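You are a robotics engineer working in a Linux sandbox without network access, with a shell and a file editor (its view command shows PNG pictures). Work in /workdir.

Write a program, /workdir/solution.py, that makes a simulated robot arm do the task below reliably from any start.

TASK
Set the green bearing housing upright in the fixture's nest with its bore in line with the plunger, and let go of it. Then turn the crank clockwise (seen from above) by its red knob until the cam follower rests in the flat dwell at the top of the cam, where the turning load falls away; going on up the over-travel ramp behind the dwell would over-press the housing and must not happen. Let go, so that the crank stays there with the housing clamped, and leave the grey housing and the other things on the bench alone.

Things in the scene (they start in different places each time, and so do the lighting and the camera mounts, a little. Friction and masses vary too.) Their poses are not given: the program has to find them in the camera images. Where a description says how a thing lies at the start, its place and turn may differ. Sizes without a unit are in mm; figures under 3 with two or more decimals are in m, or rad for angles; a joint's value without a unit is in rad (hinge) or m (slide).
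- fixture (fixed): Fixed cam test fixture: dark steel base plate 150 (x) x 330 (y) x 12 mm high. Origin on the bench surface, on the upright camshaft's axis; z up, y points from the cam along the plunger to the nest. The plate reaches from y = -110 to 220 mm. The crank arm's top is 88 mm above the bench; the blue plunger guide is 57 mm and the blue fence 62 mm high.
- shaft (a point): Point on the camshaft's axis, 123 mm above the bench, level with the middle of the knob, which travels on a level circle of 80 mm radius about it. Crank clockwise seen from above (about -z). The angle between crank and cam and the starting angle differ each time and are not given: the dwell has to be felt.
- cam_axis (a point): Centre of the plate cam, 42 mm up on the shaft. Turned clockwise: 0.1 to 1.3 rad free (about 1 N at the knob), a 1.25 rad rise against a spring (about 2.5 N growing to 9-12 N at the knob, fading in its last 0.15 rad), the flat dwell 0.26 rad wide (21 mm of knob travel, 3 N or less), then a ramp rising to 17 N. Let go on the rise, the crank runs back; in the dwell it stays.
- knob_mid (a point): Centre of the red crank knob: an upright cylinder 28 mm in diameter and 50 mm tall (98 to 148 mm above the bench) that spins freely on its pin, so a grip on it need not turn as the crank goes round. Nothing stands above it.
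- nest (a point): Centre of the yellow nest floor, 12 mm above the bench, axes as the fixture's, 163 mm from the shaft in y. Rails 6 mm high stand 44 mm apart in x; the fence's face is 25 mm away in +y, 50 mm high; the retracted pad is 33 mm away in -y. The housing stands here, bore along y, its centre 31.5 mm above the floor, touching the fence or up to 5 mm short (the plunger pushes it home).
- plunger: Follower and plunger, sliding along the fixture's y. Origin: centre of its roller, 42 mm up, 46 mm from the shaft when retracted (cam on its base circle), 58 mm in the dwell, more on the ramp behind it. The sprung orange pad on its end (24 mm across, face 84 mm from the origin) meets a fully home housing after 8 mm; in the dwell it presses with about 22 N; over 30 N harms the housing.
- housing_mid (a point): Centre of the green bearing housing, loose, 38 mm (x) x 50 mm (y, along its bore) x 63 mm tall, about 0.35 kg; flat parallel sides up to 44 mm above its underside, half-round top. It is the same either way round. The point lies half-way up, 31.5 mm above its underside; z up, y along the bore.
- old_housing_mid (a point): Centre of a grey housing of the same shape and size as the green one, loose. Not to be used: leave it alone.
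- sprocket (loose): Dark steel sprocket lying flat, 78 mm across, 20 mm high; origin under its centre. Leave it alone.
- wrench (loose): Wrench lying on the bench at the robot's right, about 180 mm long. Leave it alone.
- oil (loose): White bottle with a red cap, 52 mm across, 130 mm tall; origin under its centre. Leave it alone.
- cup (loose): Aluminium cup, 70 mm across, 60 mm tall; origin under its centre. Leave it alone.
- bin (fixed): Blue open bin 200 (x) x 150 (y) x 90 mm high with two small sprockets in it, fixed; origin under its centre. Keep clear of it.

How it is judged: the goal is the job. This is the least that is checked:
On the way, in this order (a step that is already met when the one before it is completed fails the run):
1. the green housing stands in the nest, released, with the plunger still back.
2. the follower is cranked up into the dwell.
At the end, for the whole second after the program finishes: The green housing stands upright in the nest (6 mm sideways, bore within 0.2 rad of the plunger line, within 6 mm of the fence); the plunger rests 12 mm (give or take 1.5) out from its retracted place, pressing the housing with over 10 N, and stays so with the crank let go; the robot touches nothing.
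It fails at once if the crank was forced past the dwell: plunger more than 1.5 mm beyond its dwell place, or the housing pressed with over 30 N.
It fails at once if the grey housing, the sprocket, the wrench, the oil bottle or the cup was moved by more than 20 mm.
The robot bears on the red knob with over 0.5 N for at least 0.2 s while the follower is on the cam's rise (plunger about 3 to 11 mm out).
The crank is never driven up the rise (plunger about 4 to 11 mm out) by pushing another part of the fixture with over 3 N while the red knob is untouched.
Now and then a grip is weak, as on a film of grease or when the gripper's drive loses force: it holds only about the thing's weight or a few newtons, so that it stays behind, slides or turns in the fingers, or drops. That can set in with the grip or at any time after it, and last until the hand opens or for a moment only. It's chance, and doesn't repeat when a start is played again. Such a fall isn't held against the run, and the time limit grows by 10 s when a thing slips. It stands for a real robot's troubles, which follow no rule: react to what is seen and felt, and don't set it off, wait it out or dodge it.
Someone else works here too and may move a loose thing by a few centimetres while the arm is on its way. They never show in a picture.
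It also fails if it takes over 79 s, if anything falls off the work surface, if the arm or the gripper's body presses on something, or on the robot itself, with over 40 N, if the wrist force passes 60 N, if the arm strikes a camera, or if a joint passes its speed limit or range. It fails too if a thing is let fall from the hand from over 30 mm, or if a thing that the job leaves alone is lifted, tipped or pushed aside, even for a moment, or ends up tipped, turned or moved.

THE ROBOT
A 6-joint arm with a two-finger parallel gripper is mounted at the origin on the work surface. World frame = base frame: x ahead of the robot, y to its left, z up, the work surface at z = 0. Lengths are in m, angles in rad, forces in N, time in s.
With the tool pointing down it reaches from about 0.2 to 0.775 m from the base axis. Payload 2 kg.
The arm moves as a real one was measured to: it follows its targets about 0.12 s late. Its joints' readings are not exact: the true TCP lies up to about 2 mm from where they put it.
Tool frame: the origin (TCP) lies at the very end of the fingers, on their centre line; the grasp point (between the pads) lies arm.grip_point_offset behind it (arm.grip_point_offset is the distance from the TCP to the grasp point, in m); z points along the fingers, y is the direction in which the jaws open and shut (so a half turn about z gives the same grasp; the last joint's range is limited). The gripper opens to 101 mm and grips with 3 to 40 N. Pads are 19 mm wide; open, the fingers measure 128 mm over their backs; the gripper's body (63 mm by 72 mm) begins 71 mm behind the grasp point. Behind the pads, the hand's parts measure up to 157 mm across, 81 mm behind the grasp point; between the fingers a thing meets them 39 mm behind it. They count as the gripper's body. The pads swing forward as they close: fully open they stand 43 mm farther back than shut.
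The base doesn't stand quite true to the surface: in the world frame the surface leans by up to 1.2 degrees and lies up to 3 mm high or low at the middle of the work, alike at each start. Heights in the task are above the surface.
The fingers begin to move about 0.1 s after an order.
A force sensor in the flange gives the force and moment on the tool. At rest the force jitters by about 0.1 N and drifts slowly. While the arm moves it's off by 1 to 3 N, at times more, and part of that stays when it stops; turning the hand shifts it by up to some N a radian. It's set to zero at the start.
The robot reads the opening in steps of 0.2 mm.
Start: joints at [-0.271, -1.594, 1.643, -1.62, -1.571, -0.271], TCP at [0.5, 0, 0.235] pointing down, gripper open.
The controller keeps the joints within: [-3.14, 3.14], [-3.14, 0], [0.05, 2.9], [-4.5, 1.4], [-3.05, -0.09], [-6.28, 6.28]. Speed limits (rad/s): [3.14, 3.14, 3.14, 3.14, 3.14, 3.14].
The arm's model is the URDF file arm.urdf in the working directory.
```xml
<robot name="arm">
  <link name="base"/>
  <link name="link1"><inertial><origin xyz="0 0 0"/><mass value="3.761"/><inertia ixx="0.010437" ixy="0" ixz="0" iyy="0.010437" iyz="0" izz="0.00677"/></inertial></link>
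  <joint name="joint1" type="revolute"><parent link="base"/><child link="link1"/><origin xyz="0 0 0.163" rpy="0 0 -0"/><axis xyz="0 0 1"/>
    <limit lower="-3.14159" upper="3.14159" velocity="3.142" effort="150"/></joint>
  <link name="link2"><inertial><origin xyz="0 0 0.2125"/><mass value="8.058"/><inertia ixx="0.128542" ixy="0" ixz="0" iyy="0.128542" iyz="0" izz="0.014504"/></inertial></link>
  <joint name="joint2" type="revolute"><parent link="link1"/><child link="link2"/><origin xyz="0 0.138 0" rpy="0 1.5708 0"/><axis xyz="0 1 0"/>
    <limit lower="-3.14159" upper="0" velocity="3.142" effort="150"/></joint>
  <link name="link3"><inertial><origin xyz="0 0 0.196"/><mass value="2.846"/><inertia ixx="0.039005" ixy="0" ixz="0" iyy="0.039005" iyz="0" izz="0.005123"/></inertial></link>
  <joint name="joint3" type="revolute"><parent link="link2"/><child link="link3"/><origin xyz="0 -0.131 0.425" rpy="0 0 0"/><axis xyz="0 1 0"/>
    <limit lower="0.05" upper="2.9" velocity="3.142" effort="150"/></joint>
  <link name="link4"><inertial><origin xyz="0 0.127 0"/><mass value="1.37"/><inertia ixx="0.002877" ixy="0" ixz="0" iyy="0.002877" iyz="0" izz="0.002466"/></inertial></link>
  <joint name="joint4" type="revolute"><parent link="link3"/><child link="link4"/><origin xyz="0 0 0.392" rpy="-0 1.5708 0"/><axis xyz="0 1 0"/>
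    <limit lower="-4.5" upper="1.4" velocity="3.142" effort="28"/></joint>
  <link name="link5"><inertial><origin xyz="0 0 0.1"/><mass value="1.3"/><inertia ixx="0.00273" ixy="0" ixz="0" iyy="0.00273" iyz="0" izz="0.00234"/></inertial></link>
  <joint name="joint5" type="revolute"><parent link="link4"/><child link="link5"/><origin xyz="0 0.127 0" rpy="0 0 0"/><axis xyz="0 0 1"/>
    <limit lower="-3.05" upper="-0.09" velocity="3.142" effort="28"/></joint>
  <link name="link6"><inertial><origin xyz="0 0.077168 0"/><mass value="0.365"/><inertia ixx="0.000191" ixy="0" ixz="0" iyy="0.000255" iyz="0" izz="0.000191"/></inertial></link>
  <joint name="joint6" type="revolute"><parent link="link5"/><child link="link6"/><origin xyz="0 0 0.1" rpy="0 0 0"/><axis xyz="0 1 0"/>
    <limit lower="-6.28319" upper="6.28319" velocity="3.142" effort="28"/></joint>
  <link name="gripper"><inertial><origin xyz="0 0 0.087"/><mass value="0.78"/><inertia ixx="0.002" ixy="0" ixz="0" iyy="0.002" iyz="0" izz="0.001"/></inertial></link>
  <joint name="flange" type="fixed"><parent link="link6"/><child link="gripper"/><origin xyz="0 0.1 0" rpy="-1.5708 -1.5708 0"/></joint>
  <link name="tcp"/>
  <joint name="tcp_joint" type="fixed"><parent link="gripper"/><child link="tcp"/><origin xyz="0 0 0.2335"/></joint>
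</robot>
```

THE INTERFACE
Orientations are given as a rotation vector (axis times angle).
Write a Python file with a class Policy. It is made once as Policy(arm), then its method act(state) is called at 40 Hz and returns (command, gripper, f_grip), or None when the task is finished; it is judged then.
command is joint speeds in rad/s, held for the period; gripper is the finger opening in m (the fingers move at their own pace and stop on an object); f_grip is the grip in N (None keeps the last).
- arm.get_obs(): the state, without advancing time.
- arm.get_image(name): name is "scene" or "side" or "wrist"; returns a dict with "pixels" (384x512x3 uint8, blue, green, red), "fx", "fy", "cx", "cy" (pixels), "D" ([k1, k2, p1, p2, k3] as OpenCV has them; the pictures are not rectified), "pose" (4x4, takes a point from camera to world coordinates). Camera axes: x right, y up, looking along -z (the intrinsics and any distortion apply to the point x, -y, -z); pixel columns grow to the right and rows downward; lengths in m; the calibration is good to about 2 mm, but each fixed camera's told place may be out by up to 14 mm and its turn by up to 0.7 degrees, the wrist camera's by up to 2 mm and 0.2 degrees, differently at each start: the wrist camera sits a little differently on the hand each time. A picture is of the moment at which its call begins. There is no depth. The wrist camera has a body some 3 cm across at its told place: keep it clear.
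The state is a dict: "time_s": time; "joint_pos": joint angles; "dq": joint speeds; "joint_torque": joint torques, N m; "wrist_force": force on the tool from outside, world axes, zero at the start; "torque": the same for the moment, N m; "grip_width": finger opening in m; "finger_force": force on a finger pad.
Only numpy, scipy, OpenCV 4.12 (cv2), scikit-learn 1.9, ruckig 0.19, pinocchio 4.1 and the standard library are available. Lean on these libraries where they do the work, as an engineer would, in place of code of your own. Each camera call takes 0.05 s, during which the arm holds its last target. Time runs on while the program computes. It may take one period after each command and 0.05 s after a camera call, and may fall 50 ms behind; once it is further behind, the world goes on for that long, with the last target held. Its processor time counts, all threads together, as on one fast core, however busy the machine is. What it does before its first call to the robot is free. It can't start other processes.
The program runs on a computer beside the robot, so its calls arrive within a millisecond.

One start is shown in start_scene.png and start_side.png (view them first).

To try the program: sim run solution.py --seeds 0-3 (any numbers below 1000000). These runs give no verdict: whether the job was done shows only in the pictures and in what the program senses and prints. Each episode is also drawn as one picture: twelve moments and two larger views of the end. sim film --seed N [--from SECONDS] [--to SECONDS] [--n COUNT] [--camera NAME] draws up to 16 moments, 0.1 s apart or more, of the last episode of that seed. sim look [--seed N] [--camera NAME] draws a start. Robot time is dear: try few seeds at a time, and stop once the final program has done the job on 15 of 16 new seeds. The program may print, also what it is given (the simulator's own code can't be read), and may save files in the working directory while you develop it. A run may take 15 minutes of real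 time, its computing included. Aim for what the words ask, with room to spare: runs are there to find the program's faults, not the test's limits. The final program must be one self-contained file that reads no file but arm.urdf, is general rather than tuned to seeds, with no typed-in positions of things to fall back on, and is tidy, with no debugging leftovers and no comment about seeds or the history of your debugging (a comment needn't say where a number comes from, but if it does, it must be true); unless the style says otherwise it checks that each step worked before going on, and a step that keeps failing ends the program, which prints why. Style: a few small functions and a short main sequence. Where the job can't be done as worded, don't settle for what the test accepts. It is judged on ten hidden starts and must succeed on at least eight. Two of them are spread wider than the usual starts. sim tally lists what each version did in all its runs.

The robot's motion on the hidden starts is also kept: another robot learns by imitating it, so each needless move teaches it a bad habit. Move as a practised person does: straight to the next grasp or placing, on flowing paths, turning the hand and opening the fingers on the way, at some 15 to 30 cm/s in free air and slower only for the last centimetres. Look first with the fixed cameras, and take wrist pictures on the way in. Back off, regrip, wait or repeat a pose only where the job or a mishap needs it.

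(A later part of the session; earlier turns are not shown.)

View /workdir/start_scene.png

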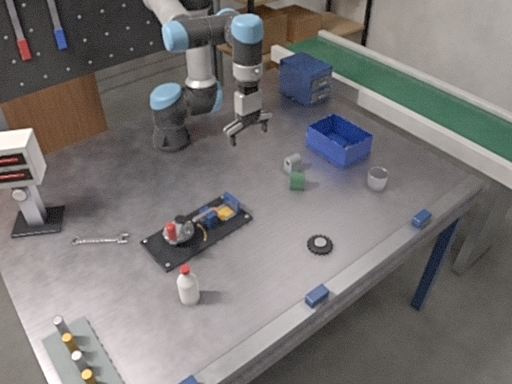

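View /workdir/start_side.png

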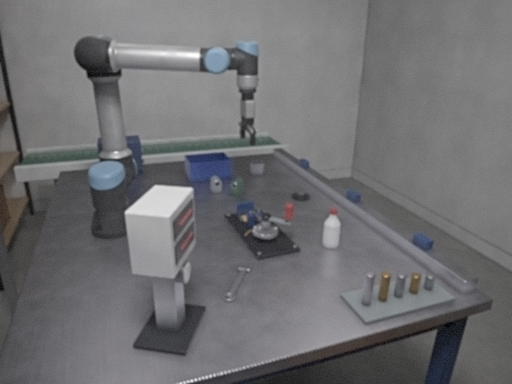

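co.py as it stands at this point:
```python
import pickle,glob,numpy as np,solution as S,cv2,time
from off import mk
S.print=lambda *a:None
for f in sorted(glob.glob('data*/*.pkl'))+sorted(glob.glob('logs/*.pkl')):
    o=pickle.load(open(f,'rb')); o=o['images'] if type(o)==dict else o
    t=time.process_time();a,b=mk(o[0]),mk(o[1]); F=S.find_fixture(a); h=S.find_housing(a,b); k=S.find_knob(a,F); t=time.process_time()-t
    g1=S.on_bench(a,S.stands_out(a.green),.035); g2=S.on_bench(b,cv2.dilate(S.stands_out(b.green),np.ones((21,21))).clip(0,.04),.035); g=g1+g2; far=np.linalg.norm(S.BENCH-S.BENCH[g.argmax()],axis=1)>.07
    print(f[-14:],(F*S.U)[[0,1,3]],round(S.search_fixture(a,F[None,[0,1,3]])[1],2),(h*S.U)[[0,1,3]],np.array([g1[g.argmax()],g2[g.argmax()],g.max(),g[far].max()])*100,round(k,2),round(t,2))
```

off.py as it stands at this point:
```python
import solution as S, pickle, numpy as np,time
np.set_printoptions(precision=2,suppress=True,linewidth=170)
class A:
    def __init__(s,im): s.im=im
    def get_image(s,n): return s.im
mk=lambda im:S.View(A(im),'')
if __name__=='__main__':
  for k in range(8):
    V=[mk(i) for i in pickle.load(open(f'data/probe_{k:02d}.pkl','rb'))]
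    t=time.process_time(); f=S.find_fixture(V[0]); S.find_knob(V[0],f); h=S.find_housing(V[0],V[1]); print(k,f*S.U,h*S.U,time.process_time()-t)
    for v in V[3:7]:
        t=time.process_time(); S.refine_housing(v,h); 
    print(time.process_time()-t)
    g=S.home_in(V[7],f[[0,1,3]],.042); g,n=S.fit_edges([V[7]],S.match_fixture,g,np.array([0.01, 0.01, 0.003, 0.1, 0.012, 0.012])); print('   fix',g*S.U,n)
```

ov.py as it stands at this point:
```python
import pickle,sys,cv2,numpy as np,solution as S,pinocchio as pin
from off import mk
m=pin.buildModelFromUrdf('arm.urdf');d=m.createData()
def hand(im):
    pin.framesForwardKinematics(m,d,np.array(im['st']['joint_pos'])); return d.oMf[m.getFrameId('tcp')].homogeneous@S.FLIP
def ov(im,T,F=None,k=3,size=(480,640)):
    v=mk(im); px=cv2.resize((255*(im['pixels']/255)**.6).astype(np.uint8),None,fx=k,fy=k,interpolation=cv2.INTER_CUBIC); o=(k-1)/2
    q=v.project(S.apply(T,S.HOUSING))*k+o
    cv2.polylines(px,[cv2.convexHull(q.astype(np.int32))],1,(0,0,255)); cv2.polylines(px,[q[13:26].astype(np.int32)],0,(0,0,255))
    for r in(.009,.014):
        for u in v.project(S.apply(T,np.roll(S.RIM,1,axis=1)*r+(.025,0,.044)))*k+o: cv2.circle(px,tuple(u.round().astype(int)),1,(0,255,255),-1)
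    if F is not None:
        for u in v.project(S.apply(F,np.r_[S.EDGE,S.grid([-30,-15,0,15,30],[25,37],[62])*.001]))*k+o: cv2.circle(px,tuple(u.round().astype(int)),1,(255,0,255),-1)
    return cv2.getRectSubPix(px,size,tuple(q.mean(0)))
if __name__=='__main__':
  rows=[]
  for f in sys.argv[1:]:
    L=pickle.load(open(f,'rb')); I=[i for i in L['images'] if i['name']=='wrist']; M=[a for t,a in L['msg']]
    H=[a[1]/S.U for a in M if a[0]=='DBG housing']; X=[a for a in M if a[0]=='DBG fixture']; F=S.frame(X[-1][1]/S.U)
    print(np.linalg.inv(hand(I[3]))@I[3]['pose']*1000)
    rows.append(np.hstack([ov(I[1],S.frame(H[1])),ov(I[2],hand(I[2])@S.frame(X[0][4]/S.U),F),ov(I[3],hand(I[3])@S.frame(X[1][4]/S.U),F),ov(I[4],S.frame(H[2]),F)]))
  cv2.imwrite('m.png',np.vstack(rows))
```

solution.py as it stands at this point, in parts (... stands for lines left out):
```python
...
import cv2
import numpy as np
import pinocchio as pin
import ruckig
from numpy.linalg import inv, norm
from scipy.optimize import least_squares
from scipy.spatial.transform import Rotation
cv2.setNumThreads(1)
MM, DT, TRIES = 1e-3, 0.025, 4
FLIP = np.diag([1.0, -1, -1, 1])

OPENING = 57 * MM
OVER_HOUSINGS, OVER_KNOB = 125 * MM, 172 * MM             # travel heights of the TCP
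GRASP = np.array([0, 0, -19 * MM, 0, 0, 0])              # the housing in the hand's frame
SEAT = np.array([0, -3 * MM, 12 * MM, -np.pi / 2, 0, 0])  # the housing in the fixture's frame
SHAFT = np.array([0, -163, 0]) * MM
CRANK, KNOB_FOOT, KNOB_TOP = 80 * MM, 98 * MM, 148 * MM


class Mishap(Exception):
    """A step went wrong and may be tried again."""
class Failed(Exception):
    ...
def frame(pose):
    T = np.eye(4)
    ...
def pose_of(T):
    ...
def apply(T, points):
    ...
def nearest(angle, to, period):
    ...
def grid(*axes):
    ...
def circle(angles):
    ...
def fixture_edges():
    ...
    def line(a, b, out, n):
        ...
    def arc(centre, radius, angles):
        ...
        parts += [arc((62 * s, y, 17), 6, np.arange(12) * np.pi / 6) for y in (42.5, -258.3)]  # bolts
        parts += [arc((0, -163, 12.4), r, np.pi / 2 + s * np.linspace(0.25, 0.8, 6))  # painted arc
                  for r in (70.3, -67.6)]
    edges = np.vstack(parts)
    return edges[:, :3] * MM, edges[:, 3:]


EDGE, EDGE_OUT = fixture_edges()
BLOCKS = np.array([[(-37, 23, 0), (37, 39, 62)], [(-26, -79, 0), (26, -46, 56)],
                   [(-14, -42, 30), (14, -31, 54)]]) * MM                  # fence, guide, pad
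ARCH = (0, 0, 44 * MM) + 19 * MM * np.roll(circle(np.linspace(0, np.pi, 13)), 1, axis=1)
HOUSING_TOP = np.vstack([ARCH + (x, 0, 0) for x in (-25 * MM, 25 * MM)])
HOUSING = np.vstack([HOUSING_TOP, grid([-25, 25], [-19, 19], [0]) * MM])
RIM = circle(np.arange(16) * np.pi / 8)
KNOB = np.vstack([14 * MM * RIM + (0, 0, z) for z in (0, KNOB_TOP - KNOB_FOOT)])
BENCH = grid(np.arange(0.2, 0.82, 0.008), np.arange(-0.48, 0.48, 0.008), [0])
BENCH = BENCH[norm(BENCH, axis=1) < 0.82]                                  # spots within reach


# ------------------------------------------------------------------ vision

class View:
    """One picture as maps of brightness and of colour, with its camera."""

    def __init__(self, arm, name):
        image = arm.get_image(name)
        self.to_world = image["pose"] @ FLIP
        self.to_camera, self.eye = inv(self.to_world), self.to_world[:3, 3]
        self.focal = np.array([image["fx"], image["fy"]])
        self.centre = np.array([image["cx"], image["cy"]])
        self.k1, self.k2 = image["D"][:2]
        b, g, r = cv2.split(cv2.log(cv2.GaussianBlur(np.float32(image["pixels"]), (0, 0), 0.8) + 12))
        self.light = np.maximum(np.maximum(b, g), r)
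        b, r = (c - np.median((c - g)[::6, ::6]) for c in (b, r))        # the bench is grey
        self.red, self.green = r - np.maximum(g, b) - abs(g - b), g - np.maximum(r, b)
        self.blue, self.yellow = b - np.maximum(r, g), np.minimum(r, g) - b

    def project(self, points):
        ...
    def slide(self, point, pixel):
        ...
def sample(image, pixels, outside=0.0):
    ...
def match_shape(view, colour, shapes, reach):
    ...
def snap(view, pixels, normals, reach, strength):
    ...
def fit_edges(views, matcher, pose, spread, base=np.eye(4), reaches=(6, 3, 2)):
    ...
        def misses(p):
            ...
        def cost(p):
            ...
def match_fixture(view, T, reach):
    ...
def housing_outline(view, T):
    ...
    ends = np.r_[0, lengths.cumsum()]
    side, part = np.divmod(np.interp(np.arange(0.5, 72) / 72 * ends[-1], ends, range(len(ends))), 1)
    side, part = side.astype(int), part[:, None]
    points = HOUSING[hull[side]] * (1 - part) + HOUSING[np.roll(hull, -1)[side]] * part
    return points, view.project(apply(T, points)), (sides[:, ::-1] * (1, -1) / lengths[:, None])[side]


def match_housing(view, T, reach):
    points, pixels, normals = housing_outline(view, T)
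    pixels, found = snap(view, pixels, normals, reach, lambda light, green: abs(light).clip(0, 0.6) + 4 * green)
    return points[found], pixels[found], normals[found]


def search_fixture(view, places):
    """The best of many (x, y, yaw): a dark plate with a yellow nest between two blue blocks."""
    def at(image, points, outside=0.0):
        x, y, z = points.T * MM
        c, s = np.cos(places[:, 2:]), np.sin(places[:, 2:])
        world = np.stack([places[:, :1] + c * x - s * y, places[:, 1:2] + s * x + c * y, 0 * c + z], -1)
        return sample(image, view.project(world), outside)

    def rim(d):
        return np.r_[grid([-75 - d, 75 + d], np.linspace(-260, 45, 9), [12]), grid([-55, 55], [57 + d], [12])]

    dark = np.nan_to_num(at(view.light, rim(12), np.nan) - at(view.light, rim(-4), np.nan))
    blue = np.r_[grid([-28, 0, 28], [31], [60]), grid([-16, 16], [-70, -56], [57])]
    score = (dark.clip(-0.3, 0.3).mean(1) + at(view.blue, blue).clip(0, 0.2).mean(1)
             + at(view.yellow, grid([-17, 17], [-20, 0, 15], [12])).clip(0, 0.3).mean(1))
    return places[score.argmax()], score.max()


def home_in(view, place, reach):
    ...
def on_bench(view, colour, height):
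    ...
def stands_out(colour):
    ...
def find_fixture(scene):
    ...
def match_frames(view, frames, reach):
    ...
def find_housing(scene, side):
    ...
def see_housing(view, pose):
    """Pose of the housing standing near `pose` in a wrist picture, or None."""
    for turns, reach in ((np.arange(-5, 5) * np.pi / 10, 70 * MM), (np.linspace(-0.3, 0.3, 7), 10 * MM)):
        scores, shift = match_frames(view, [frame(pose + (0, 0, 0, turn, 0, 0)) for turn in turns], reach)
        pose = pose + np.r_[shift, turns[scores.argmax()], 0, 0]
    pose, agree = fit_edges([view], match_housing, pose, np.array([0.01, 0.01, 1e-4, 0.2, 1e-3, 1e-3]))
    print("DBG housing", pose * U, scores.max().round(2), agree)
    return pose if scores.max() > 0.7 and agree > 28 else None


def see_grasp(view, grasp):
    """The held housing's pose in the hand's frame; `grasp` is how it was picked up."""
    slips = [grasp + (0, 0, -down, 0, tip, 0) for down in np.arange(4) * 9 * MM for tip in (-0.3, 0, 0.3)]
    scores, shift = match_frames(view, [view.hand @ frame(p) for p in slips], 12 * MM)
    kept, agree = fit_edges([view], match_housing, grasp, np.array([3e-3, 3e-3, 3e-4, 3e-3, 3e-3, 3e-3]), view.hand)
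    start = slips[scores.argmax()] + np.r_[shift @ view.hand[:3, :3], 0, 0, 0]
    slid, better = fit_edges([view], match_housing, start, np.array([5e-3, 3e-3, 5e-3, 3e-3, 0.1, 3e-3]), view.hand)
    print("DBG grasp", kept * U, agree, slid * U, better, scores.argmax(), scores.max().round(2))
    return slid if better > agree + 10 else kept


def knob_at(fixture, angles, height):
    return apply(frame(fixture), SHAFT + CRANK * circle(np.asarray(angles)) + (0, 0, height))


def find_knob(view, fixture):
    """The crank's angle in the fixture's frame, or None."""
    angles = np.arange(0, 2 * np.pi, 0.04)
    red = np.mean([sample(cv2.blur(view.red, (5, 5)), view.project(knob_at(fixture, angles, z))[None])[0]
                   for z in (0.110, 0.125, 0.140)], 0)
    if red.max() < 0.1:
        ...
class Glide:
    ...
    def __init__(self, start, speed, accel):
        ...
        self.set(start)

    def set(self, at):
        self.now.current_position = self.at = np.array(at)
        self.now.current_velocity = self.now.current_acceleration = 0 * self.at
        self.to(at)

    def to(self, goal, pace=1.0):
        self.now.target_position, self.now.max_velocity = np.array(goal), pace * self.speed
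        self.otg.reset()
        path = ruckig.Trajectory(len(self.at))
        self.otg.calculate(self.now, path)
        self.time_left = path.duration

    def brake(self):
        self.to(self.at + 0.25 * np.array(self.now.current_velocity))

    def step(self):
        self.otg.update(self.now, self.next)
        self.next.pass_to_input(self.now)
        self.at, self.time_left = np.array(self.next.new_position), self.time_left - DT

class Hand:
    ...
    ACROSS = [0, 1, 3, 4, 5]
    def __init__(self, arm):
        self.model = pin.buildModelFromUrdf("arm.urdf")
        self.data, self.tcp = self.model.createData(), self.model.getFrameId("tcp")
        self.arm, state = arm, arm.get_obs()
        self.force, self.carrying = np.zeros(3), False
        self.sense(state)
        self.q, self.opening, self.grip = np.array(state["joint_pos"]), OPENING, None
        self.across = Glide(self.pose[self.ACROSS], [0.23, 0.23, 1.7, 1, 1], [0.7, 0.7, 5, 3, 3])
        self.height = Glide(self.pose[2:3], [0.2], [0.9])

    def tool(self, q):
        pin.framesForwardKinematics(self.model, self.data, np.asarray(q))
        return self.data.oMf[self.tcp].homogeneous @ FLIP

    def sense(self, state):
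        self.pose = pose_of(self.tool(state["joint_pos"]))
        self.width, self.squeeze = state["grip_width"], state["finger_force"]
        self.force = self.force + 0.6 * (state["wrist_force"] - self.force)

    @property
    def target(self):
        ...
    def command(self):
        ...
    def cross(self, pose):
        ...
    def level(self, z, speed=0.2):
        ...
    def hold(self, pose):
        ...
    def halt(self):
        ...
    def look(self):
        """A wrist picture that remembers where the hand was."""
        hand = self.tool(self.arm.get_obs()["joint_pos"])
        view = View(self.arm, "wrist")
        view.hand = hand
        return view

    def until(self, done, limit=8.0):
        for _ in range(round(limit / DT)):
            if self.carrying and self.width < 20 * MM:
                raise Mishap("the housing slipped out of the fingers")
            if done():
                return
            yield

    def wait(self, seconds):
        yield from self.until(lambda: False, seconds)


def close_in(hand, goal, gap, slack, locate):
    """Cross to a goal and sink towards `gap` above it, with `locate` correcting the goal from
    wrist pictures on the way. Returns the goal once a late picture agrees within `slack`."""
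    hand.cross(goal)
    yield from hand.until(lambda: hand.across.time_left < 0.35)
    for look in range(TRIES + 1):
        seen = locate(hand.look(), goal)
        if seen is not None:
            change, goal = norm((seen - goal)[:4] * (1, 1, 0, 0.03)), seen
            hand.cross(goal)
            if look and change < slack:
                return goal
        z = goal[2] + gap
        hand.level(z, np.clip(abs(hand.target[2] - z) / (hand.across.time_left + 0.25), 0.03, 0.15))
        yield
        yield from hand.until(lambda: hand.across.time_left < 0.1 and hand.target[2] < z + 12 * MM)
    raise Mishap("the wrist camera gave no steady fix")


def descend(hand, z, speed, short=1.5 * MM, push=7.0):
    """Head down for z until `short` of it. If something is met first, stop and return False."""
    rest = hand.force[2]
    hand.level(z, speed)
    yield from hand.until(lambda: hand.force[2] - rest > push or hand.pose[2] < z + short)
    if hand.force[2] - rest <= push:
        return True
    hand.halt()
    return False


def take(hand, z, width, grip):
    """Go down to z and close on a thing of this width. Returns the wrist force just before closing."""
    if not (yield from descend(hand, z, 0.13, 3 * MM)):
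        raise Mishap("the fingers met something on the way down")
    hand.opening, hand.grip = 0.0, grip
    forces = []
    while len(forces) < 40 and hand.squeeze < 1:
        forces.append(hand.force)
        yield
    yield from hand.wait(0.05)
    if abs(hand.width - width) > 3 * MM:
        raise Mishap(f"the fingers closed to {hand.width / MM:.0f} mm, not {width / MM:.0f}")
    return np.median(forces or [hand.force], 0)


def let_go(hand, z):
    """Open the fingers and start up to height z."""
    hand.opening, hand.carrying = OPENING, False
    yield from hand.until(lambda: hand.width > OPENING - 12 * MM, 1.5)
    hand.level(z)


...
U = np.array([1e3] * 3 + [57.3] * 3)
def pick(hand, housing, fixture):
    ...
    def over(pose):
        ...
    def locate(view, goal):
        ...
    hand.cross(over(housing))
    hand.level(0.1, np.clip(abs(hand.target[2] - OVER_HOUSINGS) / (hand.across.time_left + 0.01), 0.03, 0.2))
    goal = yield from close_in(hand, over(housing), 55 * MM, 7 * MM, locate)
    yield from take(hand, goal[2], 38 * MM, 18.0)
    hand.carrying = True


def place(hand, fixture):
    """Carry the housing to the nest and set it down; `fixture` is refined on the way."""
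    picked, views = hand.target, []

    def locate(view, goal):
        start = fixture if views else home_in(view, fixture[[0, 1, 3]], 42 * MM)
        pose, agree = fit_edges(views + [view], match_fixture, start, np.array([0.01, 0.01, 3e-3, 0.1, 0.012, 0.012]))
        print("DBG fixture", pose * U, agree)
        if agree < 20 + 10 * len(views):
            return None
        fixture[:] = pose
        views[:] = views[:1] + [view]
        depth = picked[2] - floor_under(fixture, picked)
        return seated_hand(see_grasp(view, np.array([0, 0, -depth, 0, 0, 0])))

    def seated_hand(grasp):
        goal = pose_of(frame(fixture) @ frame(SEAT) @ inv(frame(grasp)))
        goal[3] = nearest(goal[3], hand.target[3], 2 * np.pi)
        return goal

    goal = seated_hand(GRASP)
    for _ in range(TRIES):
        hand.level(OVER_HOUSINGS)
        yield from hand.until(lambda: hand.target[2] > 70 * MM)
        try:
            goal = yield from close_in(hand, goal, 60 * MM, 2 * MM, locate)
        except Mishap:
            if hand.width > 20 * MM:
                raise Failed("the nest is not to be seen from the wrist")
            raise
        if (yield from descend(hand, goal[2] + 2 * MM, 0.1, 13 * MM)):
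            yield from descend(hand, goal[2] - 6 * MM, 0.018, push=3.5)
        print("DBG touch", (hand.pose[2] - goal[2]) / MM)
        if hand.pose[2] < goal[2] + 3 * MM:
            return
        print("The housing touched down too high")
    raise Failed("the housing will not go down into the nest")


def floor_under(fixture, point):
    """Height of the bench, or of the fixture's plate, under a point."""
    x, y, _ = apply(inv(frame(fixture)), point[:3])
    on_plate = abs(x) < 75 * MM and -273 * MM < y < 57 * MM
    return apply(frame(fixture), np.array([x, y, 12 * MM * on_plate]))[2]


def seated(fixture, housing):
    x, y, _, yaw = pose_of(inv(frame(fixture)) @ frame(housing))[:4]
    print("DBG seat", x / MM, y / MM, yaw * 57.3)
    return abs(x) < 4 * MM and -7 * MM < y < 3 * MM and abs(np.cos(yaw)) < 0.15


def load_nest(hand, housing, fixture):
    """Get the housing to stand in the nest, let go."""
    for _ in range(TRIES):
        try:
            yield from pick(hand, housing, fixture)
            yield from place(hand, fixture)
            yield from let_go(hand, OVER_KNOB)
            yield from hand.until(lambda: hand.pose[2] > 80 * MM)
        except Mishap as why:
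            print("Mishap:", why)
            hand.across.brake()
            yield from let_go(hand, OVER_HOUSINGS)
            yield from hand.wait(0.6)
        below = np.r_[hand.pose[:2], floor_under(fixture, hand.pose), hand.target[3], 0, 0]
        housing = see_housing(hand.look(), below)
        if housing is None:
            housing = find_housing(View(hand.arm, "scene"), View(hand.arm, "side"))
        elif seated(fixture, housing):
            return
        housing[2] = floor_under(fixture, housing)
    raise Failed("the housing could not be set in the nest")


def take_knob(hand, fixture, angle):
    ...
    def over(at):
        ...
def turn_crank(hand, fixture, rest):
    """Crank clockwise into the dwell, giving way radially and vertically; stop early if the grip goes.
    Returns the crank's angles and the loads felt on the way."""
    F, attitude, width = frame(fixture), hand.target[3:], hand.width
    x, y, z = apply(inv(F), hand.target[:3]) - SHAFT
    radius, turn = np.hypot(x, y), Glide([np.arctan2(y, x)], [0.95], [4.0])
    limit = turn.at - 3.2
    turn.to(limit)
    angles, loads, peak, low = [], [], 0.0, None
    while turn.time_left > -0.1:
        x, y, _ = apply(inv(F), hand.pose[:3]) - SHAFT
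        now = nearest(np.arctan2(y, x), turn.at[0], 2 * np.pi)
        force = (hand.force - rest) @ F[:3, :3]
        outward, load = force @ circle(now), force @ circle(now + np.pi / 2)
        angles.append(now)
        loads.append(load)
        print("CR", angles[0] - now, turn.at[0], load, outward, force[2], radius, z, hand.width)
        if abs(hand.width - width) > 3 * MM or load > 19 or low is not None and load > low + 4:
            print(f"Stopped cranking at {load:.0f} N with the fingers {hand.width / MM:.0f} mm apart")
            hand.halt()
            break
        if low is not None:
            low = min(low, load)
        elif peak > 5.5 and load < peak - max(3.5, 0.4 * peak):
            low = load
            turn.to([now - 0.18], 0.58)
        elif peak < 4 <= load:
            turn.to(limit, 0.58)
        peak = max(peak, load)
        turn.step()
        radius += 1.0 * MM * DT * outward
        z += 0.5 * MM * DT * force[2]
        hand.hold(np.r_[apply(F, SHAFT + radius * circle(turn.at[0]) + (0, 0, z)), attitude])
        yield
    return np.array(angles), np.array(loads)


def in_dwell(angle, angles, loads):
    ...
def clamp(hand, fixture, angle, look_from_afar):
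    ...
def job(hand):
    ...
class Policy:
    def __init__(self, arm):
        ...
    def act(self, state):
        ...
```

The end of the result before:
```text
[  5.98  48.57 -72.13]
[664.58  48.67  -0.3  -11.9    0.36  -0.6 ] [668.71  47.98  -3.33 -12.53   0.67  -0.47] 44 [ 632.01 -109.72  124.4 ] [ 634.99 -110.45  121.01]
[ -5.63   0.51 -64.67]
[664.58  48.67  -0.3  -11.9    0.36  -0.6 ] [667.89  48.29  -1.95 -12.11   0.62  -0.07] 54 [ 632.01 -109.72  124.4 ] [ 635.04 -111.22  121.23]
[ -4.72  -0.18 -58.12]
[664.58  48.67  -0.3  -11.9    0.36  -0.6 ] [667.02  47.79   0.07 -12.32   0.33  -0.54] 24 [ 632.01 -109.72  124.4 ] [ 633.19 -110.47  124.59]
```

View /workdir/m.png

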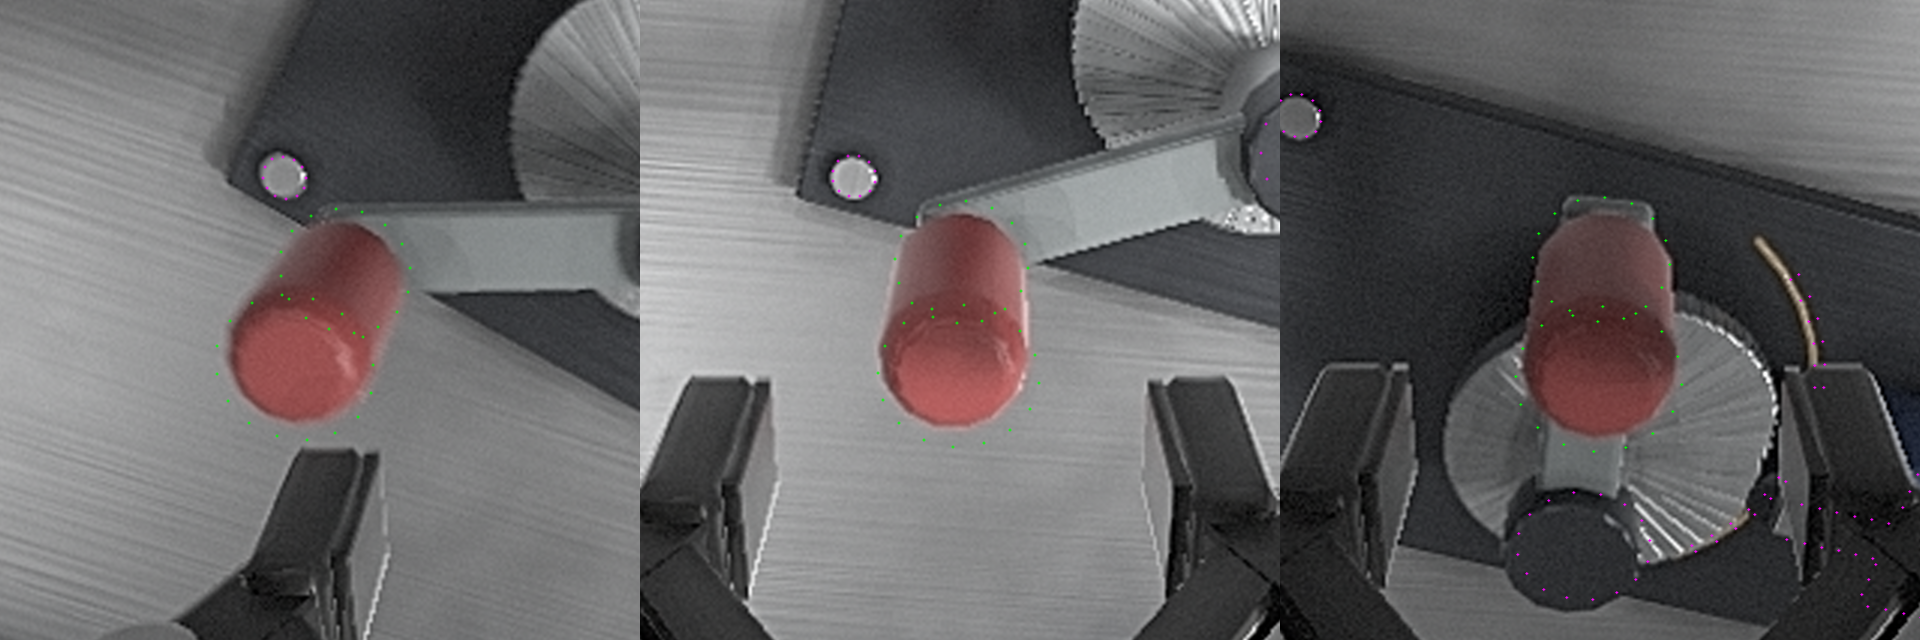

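```bash
cd /workdir; python3 - <<'E'
s=open('solution.py').read()
def rep(a,b):
    global s
    assert s.count(a)==1,a
    s=s.replace(a,b)
def between(a,b,new):
    global s
    i=s.index(a); j=s.index(b,i) if b else len(s); s=s[:i]+new+s[j:]
rep("EDGE, EDGE_OUT = fixture_edges()\n","""LEVEL = inv(frame([0, 0, 6.3 * MM, 0, 0.0113, 0.0118]))   # base to bench: the lean, as measured with the wrist camera
EDGE, EDGE_OUT = fixture_edges()
""")
rep('self.to_world = image["pose"] @ FLIP\n        self.to_camera, self.eye = inv(self.to_world), self.to_world[:3, 3]','to_bench = LEVEL @ image["pose"] @ FLIP\n        self.to_camera, self.eye = inv(to_bench), to_bench[:3, 3]')
rep("return self.data.oMf[self.tcp].homogeneous @ FLIP","return LEVEL @ self.data.oMf[self.tcp].homogeneous @ FLIP")
between("def match_housing","def search_fixture",'''def match_housing(view, T, reach):
    points, pixels, normals = housing_outline(view, T)
    pixels, found = snap(view, pixels, normals, reach, lambda light, green: abs(light).clip(0, 0.6) + 4 * green)
    matches = [(points[found], pixels[found], normals[found])]
    eye = apply(inv(T), view.eye)
    if abs(eye[0]) - 25 * MM > 0.2 * norm(eye):                  # the bright ring round the bore shows
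        for radius, strength in ((R1, lambda light, green: light - 4 * green), (R0, lambda light, _: -light)):
            points = (np.sign(eye[0]) * RX, 0, RZ) + radius * RING
            pixels = view.project(apply(T, points))
            normals = (np.roll(pixels, 1, 0) - np.roll(pixels, -1, 0))[:, ::-1] * (1, -1)
            normals *= np.sign(normals[0] @ (pixels[0] - pixels.mean(0))) / norm(normals, axis=1, keepdims=True)
            pixels, found = snap(view, pixels, normals, reach, strength)
            matches.append((points[found], pixels[found], normals[found]))
    return [np.concatenate(part) for part in zip(*matches)]


''')
rep("KNOB = np.vstack","RING = np.roll(RIM, 1, axis=1)\nR0, R1, RX, RZ = 9 * MM, 13.3 * MM, 26 * MM, 44 * MM\nKNOB = np.vstack")
open('solution.py','w').write(s)
E
sed -i 's/return d.oMf/return S.LEVEL@d.oMf/' ov.py
cat > cal3.py <<'E'
import pickle,glob,cv2,numpy as np,solution as S
from ov import *
from scipy.optimize import least_squares
S.print=lambda *a:None
print(S.apply(np.linalg.inv(S.LEVEL),np.array([[.55,0,0],[.55,.1,0],[.65,0,0]]))*1e3)
obs=[]
for k in range(8):
    V=[mk(i) for i in pickle.load(open(f'data/probe_{k:02d}.pkl','rb'))]; h=S.find_housing(V[0],V[1])
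    for v in V[4:]:
        p=S.see_housing(v,h)
        if p is not None and len(S.match_housing(v,S.frame(p),2)[0])>65: obs.append((v,np.eye(4),p))
for f in ('logs/1799215197.94.pkl','logs/1799215200.45.pkl'):
    L=pickle.load(open(f,'rb')); I=[i for i in L['images'] if i['name']=='wrist']; h=[a for t,a in L['msg'] if a[0]=='DBG housing'][1][1]/S.U
    for i in I[:2]: obs.append((mk(i),np.eye(4),S.see_housing(mk(i),h)))
    T=np.array(L['ticks']); k=np.argmax(T[:,17]>5); z=S.apply(S.LEVEL,T[k+2,1:4])[2]; print('depth',z)
    for i in I[2:4]: obs.append((mk(i),hand(i),S.fit_edges([mk(i)],S.match_housing,np.array([0,0,-z,0,0,0]),np.array([3e-3,3e-3,1e-4,.01,.003,.003]),hand(i))[0]))
print(len(obs))
M=[S.match_housing(v,B@S.frame(p),3) for v,B,p in obs]; x0=np.r_[np.zeros(7),np.zeros(4*len(obs))]
def res(x):
    r=[]
    for j,((v,B,p),(P,uv,n)) in enumerate(zip(obs,M)):
        Q=P.copy(); ring=abs(P[:,0])>.0255; d=P[:,1:]-(0,.044); rad=np.linalg.norm(d,axis=1); outer=rad>.011
        Q[ring,0]+=np.sign(P[ring,0])*x[0]*1e-3; Q[ring,2]+=x[1]*1e-3
        Q[ring,1:]+=(d/rad[:,None]*np.where(outer,x[2],x[3])[:,None]*1e-3)[ring]
        Q[~ring]*=(1+x[4]/25,1+x[5]/19,1+x[6]/63); e=x[7+4*j:11+4*j]
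        r.append(((v.project(S.apply(B@S.frame(p+np.array([e[0],e[1],e[2],e[3]*20,0,0])*1e-3),Q))-uv)*n).sum(1))
    r=np.concatenate(r)*2; return np.r_[np.sign(r)*np.sqrt(np.log1p(r*r)),x[:7]/1,x[9::4]/.7]
x=least_squares(res,x0,max_nfev=25).x; print('dRX dRZ dR1 dR0 dlen dwid dh',x[:7]); print(x[7:].reshape(-1,4))
E
python3 cal3.py
```

```text
[[549.96  -0.     0.09]
 [549.98  99.99   1.27]
 [649.96  -0.    -1.04]]
depth 0.014280253952851488
depth 0.015046072253714224
17
dRX dRZ dR1 dR0 dlen dwid dh [-0.25  0.44 -0.3  -0.21 -0.96 -0.57  0.46]
[[ 0.6  -0.13  0.52 -0.37]
 [ 0.79 -0.16  0.44  0.06]
 [-0.34 -0.84 -0.83  0.49]
 [ 0.74 -0.21  0.34 -1.09]
 [ 0.71 -0.2   0.26 -0.37]
 [ 0.1  -0.31 -1.04 -0.18]
 [ 0.11  0.21 -0.95 -0.96]
 [-0.55 -0.04  0.7   0.43]
 [-0.59  0.02 -0.64  1.28]
 [ 0.68 -0.11 -0.09 -0.14]
 [ 0.49 -0.01 -0.2  -0.34]
 [ 0.63 -0.26  0.1   0.12]
 [ 0.81 -0.22  0.68  0.15]
 [ 0.03 -0.44 -0.34 -1.  ]
 [ 0.3  -0.63  0.18 -0.52]
 [ 0.94 -0.17  1.06  0.1 ]
 [ 1.06 -0.1   1.32  0.08]]
```

```bash
cd /workdir; python3 - <<'E'
s=open('solution.py').read()
def rep(a,b):
    global s
    assert s.count(a)==1,a
    s=s.replace(a,b)
def between(a,b,new):
    global s
    i=s.index(a); j=s.index(b,i) if b else len(s); s=s[:i]+new+s[j:]
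between("ARCH = ","BENCH = grid",'''RIM = circle(np.arange(16) * np.pi / 8)
RING = np.roll(RIM, 1, axis=1)
# The housing's outline shows a little smaller than its nominal size.
HOUSING_TOP = np.vstack([(x, 0, 44.5) + 18.5 * RING[:9] for x in (-24.1, 24.1)]) * MM
HOUSING = np.vstack([HOUSING_TOP, grid([-24.1, 24.1], [-18.5, 18.5], [0]) * MM])
KNOB = np.vstack([13.5 * RIM + (0, 0, z) for z in (3, 47)]) * MM
''')
rep("((R1, lambda light, green: light - 4 * green), (R0, lambda light, _: -light))","((13, lambda light, green: light - 4 * green), (8.8, lambda light, _: -light))")
rep("points = (np.sign(eye[0]) * RX, 0, RZ) + radius * RING","points = ((np.sign(eye[0]) * 25.7, 0, 44.3) + radius * RING) * MM")
between("def see_grasp","def knob_at",'''def see_grasp(view):
    """The held housing's pose in the hand's frame: as it was picked up, unless it is seen to have slipped."""
    kept, agree = fit_edges([view], match_housing, GRASP, np.array([3, 3, 0.5, 3, 3, 3]) * MM, view.hand)
    slips = [GRASP + (0, 0, -down, 0, tip, 0) for down in np.arange(4) * 9 * MM for tip in (-0.3, 0, 0.3)]
    scores, shift = match_frames(view, [view.hand @ frame(p) for p in slips], 12 * MM)
    start = slips[scores.argmax()] + np.r_[shift @ view.hand[:3, :3], 0, 0, 0]
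    slid, better = fit_edges([view], match_housing, start, np.array([10, 3, 10, 3, 300, 3]) * MM, view.hand, (9, 5, 3, 2))
    print("DBG grasp", kept * U, agree, slid * U, better, scores.argmax(), scores.max().round(2))
    return slid if better > agree + 10 else kept


''')
open('solution.py','w').write(s)
E
cat > g.py <<'E'
import pickle,sys,time,cv2,numpy as np,solution as S
from ov import *
ims=[]
for f in sys.argv[1:]:
    L=pickle.load(open(f,'rb')); print(f)
    for i in L['images']:
        if i['name']=='wrist' and .03<i['st']['grip_width']<.04:
            v=mk(i); v.hand=hand(i); t=time.process_time(); g=S.see_grasp(v); ims.append(ov(i,v.hand@S.frame(g),k=2,size=(300,460)))
print(time.process_time()-t)
ims+=[ims[0]*0]*6; cv2.imwrite('m.png',np.vstack([np.hstack(ims[i:i+7]) for i in range(0,len(ims)-6,7)]))
E
python3 g.py logs/1799215197.94.pkl logs/1799215200.45.pkl
```

```text
logs/1799215197.94.pkl
DBG grasp [  0.6    0.47 -18.49  -0.16   0.03   0.03] 62 [  6.1    0.38 -12.78  -0.05 -15.56  -0.05] 42 0 0.87
DBG grasp [  0.52   0.37 -18.22  -0.09   0.2   -0.02] 53 [  8.58   0.2  -11.32  -0.06  -5.67  -0.03] 51 4 0.82
DBG grasp [  1.76   0.67 -18.09  -0.15   0.06  -0.03] 36 [ -0.07   0.63 -19.98  -0.11   3.61   0.03] 52 4 0.83
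DBG grasp [  1.76   0.3  -18.59   0.03  -0.03   0.01] 34 [  9.64   0.21 -16.32  -0.08  -6.24   0.  ] 56 7 0.83
DBG grasp [  1.76   0.44 -18.38  -0.01  -0.15  -0.17] 43 [  0.64   0.31 -20.43   0.05   2.48  -0.06] 73 4 0.83
DBG grasp [  2.04   0.5  -17.79  -0.15   0.05  -0.12] 35 [  0.98   0.52 -20.03  -0.05   2.24  -0.  ] 58 4 0.83
DBG grasp [  1.85   0.42 -18.39  -0.01   0.04  -0.1 ] 38 [  0.89   0.31 -20.14   0.1    2.26  -0.05] 74 4 0.82
DBG grasp [  1.72   0.25 -18.66   0.1   -0.11   0.02] 37 [  0.77   0.24 -20.36   0.08   2.27  -0.02] 75 4 0.83
DBG grasp [  2.22   0.56 -18.06  -0.22  -0.06  -0.08] 36 [  1.41   0.47 -19.97  -0.05   1.62   0.02] 56 4 0.83
DBG grasp [  2.29   0.21 -19.92   0.01   0.48  -0.  ] 60 [  1.46   0.21 -20.15   0.08   1.4    0.02] 77 4 0.83
DBG grasp [  2.28   0.28 -19.86  -0.04   0.48  -0.02] 63 [  1.28   0.23 -20.14   0.07   1.59  -0.06] 76 4 0.82
DBG grasp [  2.4    0.21 -19.77  -0.01   0.46  -0.01] 59 [  1.42   0.21 -20.11   0.08   1.48  -0.07] 70 4 0.82
DBG grasp [  2.37   0.2  -19.65   0.03   0.5    0.01] 62 [  1.47   0.2  -20.1    0.07   1.42  -0.04] 71 4 0.82
DBG grasp [  2.16   0.56 -19.45  -0.08   0.1   -0.07] 45 [  0.83   0.58 -18.91  -0.07   2.81  -0.  ] 56 4 0.82
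logs/1799215200.45.pkl
DBG grasp [ -0.29  -0.3  -18.     0.2    0.37  -0.03] 52 [  0.93  -0.17 -14.03   0.06   1.35  -0.12] 78 1 0.82
DBG grasp [  0.17  -0.17 -17.74  -0.01   0.24  -0.12] 51 [  1.46  -0.14 -13.43   0.12   1.22  -0.05] 88 1 0.83
0.07495296600000012
```

```bash
cd /workdir; python3 - <<'E'
s=open('solution.py').read()
def rep(a,b):
    global s
    assert s.count(a)==1,a
    s=s.replace(a,b)
def between(a,b,new):
    global s
    i=s.index(a); j=s.index(b,i) if b else len(s); s=s[:i]+new+s[j:]
between("def see_grasp","def knob_at",'''def see_grasp(view, grasp):
    """The held housing's pose in the hand's frame: near `grasp`, unless it is seen to have slipped."""
    grasp, agree = fit_edges([view], match_housing, grasp, np.array([3, 3, 0.7, 3, 5, 3]) * MM, view.hand)
    print("DBG grasp", grasp * U, agree)
    if agree < 60:
        slips = [GRASP + (0, 0, -down, 0, tip, 0) for down in np.arange(5) * 7 * MM for tip in (-0.25, 0, 0.25)]
        scores, shift = match_frames(view, [view.hand @ frame(p) for p in slips], 12 * MM)
        start = slips[scores.argmax()] + np.r_[shift @ view.hand[:3, :3], 0, 0, 0]
        slid, better = fit_edges([view], match_housing, start, np.array([10, 3, 10, 3, 200, 3]) * MM, view.hand)
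        print("DBG slid", slid * U, better)
        if better > agree + 12:
            return slid
    return grasp


''')
between("    def to(self, goal","    def brake",'''    def to(self, goal, pace=1.0):
        now = self.now
        for name in ("current_position", "current_velocity", "current_acceleration"):
            setattr(now, name, np.round(getattr(now, name), 6))      # rounding dust upsets Ruckig
        now.target_position, now.max_velocity = np.round(goal, 6), pace * self.speed
        path = ruckig.Trajectory(len(self.at))
        self.otg.calculate(now, path)
        self.time_left = path.duration

''')
rep('''        self.force, self.carrying = np.zeros(3), False
''','''        self.force, self.calm, self.carrying = np.zeros(3), np.zeros(3), False
''')
rep('''(state["wrist_force"] - self.force)
''','''(state["wrist_force"] - self.force)
        self.calm = self.calm + 0.1 * (self.force - self.calm)        # follows the sensor's offset
''')
between("def close_in","def let_go",'''def close_in(hand, goal, gap, slack, locate):
    """Cross to a goal and sink towards `gap` above it, with `locate` correcting the goal from
    wrist pictures on the way. Returns the goal once a late picture agrees within `slack`."""
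    hand.cross(goal)
    yield from hand.until(lambda: hand.across.time_left < 0.35)
    for look in range(TRIES + 1):
        seen = locate(hand.look(), goal)
        if seen is None:
            yield from hand.wait(np.clip(hand.across.time_left, 0.1, 0.4))
            continue
        change, goal = norm((seen - goal)[:4] * (1, 1, 0, 0.03)), seen
        hand.cross(goal)
        if look and change < slack:
            return goal
        z = goal[2] + gap
        hand.level(z, np.clip(abs(hand.target[2] - z) / (hand.across.time_left + 0.1), 0.03, 0.15))
        yield
        yield from hand.until(lambda: hand.across.time_left < 0.1 and hand.target[2] < z + 14 * MM)
    raise Mishap("the wrist camera gave no steady fix")


def take(hand, z, width, grip):
    """Go down to z and close on a thing of this width. Returns the wrist force just before the grip."""
    hand.level(z, 0.13)
    yield from hand.until(lambda: hand.pushed(7) or hand.pose[2] < z + 8 * MM)
    if hand.pushed(7):
        hand.halt()
        raise Mishap("the fingers met something on the way down")
    hand.opening, hand.grip = 0.0, grip
    yield from hand.until(lambda: hand.width < width + 8 * MM, 1.0)
    rest = hand.calm
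    yield from hand.until(lambda: hand.squeeze > 0.8 * grip, 0.3)
    if abs(hand.width - width) > 3 * MM:
        raise Mishap(f"the fingers closed to {hand.width / MM:.0f} mm, not {width / MM:.0f}")
    return rest


def set_down(hand, z):
    """Lower the load until it touches, slowly near the height z where it should."""
    while not hand.pushed(4.5) and hand.pose[2] > z - 4 * MM:
        hand.level(z - 7 * MM, np.clip(4 * (hand.target[2] - z - 8 * MM), 0.02, 0.11))
        yield from hand.wait(DT)
    hand.halt()


''')
rep('''    def until(self, done''','''    def pushed(self, newtons):
        return self.force[2] - self.calm[2] > newtons

    def until(self, done''')
between("def place(","def seated",'''def place(hand, fixture):
    """Carry the housing to the nest and set it down; `fixture` is refined on the way."""
    grasp, views = GRASP, []

    def over_nest():
        goal = pose_of(frame(fixture) @ frame(SEAT) @ inv(frame(grasp)))
        goal[3] = nearest(goal[3], hand.target[3], 2 * np.pi)
        return goal

    def locate(view, _):
        nonlocal grasp
        start = fixture if views else home_in(view, fixture[[0, 1, 3]], 42 * MM)
        pose, agree = fit_edges(views + [view], match_fixture, start, np.array([10, 10, 0.7, 100, 2, 2]) * MM)
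        print("DBG fixture", pose * U, agree)
        if agree < 20 + 10 * len(views):
            return None
        fixture[:], views[:], grasp = pose, views[:1] + [view], see_grasp(view, grasp)
        return over_nest()

    for _ in range(TRIES):
        hand.level(OVER_HOUSINGS)
        yield from hand.until(lambda: hand.target[2] > 70 * MM)
        goal = yield from close_in(hand, over_nest(), 60 * MM, 2 * MM, locate)
        yield from set_down(hand, goal[2])
        print("DBG touch", (hand.pose[2] - goal[2]) / MM)
        if hand.pose[2] < goal[2] + 25 * MM:         # lower than the pad's and the fence's tops
            return
        print("The housing touched down above the nest")
    raise Failed("the housing will not go down into the nest")


def floor_under(fixture, point):
    """Height of the bench, or of the fixture's plate, under a point."""
    x, y, _ = apply(inv(frame(fixture)), point[:3])
    return SEAT[2] if abs(x) < 75 * MM and -273 * MM < y < 57 * MM else 0.0


''')
rep('''            yield from hand.until(lambda: hand.pose[2] > 80 * MM)
        except Mishap as why:
            print("Mishap:", why)
''','''            yield from hand.until(lambda: hand.target[2] > OVER_HOUSINGS)
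        except Mishap as why:
            if hand.carrying and hand.width > 20 * MM:
                raise Failed(f"{why}; the housing is still in the hand")
            print("Mishap:", why)
''')
rep('''        angles.append(now)
        loads.append(load)
''','''        if angles and now > angles[0] - 0.03:
            load = 0.0                                  # the jolt of closing is not the cam's
        angles.append(now)
        loads.append(load)
''')
rep("        if angles and now > angles[0] - 0.03:","        if not angles or now > angles[0] - 0.03:")
rep('''        radius += 1.0 * MM * DT * outward
        z += 0.5 * MM * DT * force[2]
''','''        radius += 1.2 * MM * DT * (outward - np.clip(outward, -2, 2))
        z += 0.6 * MM * DT * (force[2] - np.clip(force[2], -2, 2))
''')
rep("SEAT = np.array([0, -3 * MM, 12 * MM","SEAT = np.array([0, -2.5 * MM, 12 * MM")
open('solution.py','w').write(s)
E
python3 - <<'E'
import solution as S, numpy as np
rng=np.random.default_rng(0); bad=0
for ep in range(1500):
    g=S.Glide([.5,0,0,.011,.012],[0.23, 0.23, 1.7, 1, 1], [0.7, 0.7, 5, 3, 3]); h=S.Glide([.2],[.2],[.9]); goal=g.at.copy()
    try:
        for k in range(12):
            r=rng.random()
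            if r<.15: g.brake()
            else: goal=goal+rng.normal(size=5)*[.2,.2,1,.01,.01]*10**rng.uniform(-6,0)*(rng.random(5)<.8); g.to(goal)
            h.to([rng.uniform(0,.2)],rng.uniform(.1,1))
            for i in range(int(rng.choice([1,2,5,20,int(g.time_left/S.DT)+1,max(1,int(g.time_left/S.DT)-3)]))): g.step(); h.step()
    except Exception as e: bad+=1; err=e
print(bad); bad and print(err)
E
python3 co.py | cut -c1-130
```

```text
Traceback (most recent call last):
  File "<stdin>", line 1, in <module>
  File "/workdir/solution.py", line 576
    goal = seated_hand(GRASP)
                             ^
IndentationError: unindent does not match any outer indentation level
Traceback (most recent call last):
  File "/workdir/co.py", line 1, in <module>
    import pickle,glob,numpy as np,solution as S,cv2,time
  File "/workdir/solution.py", line 576
    goal = seated_hand(GRASP)
                             ^
IndentationError: unindent does not match any outer indentation level
```

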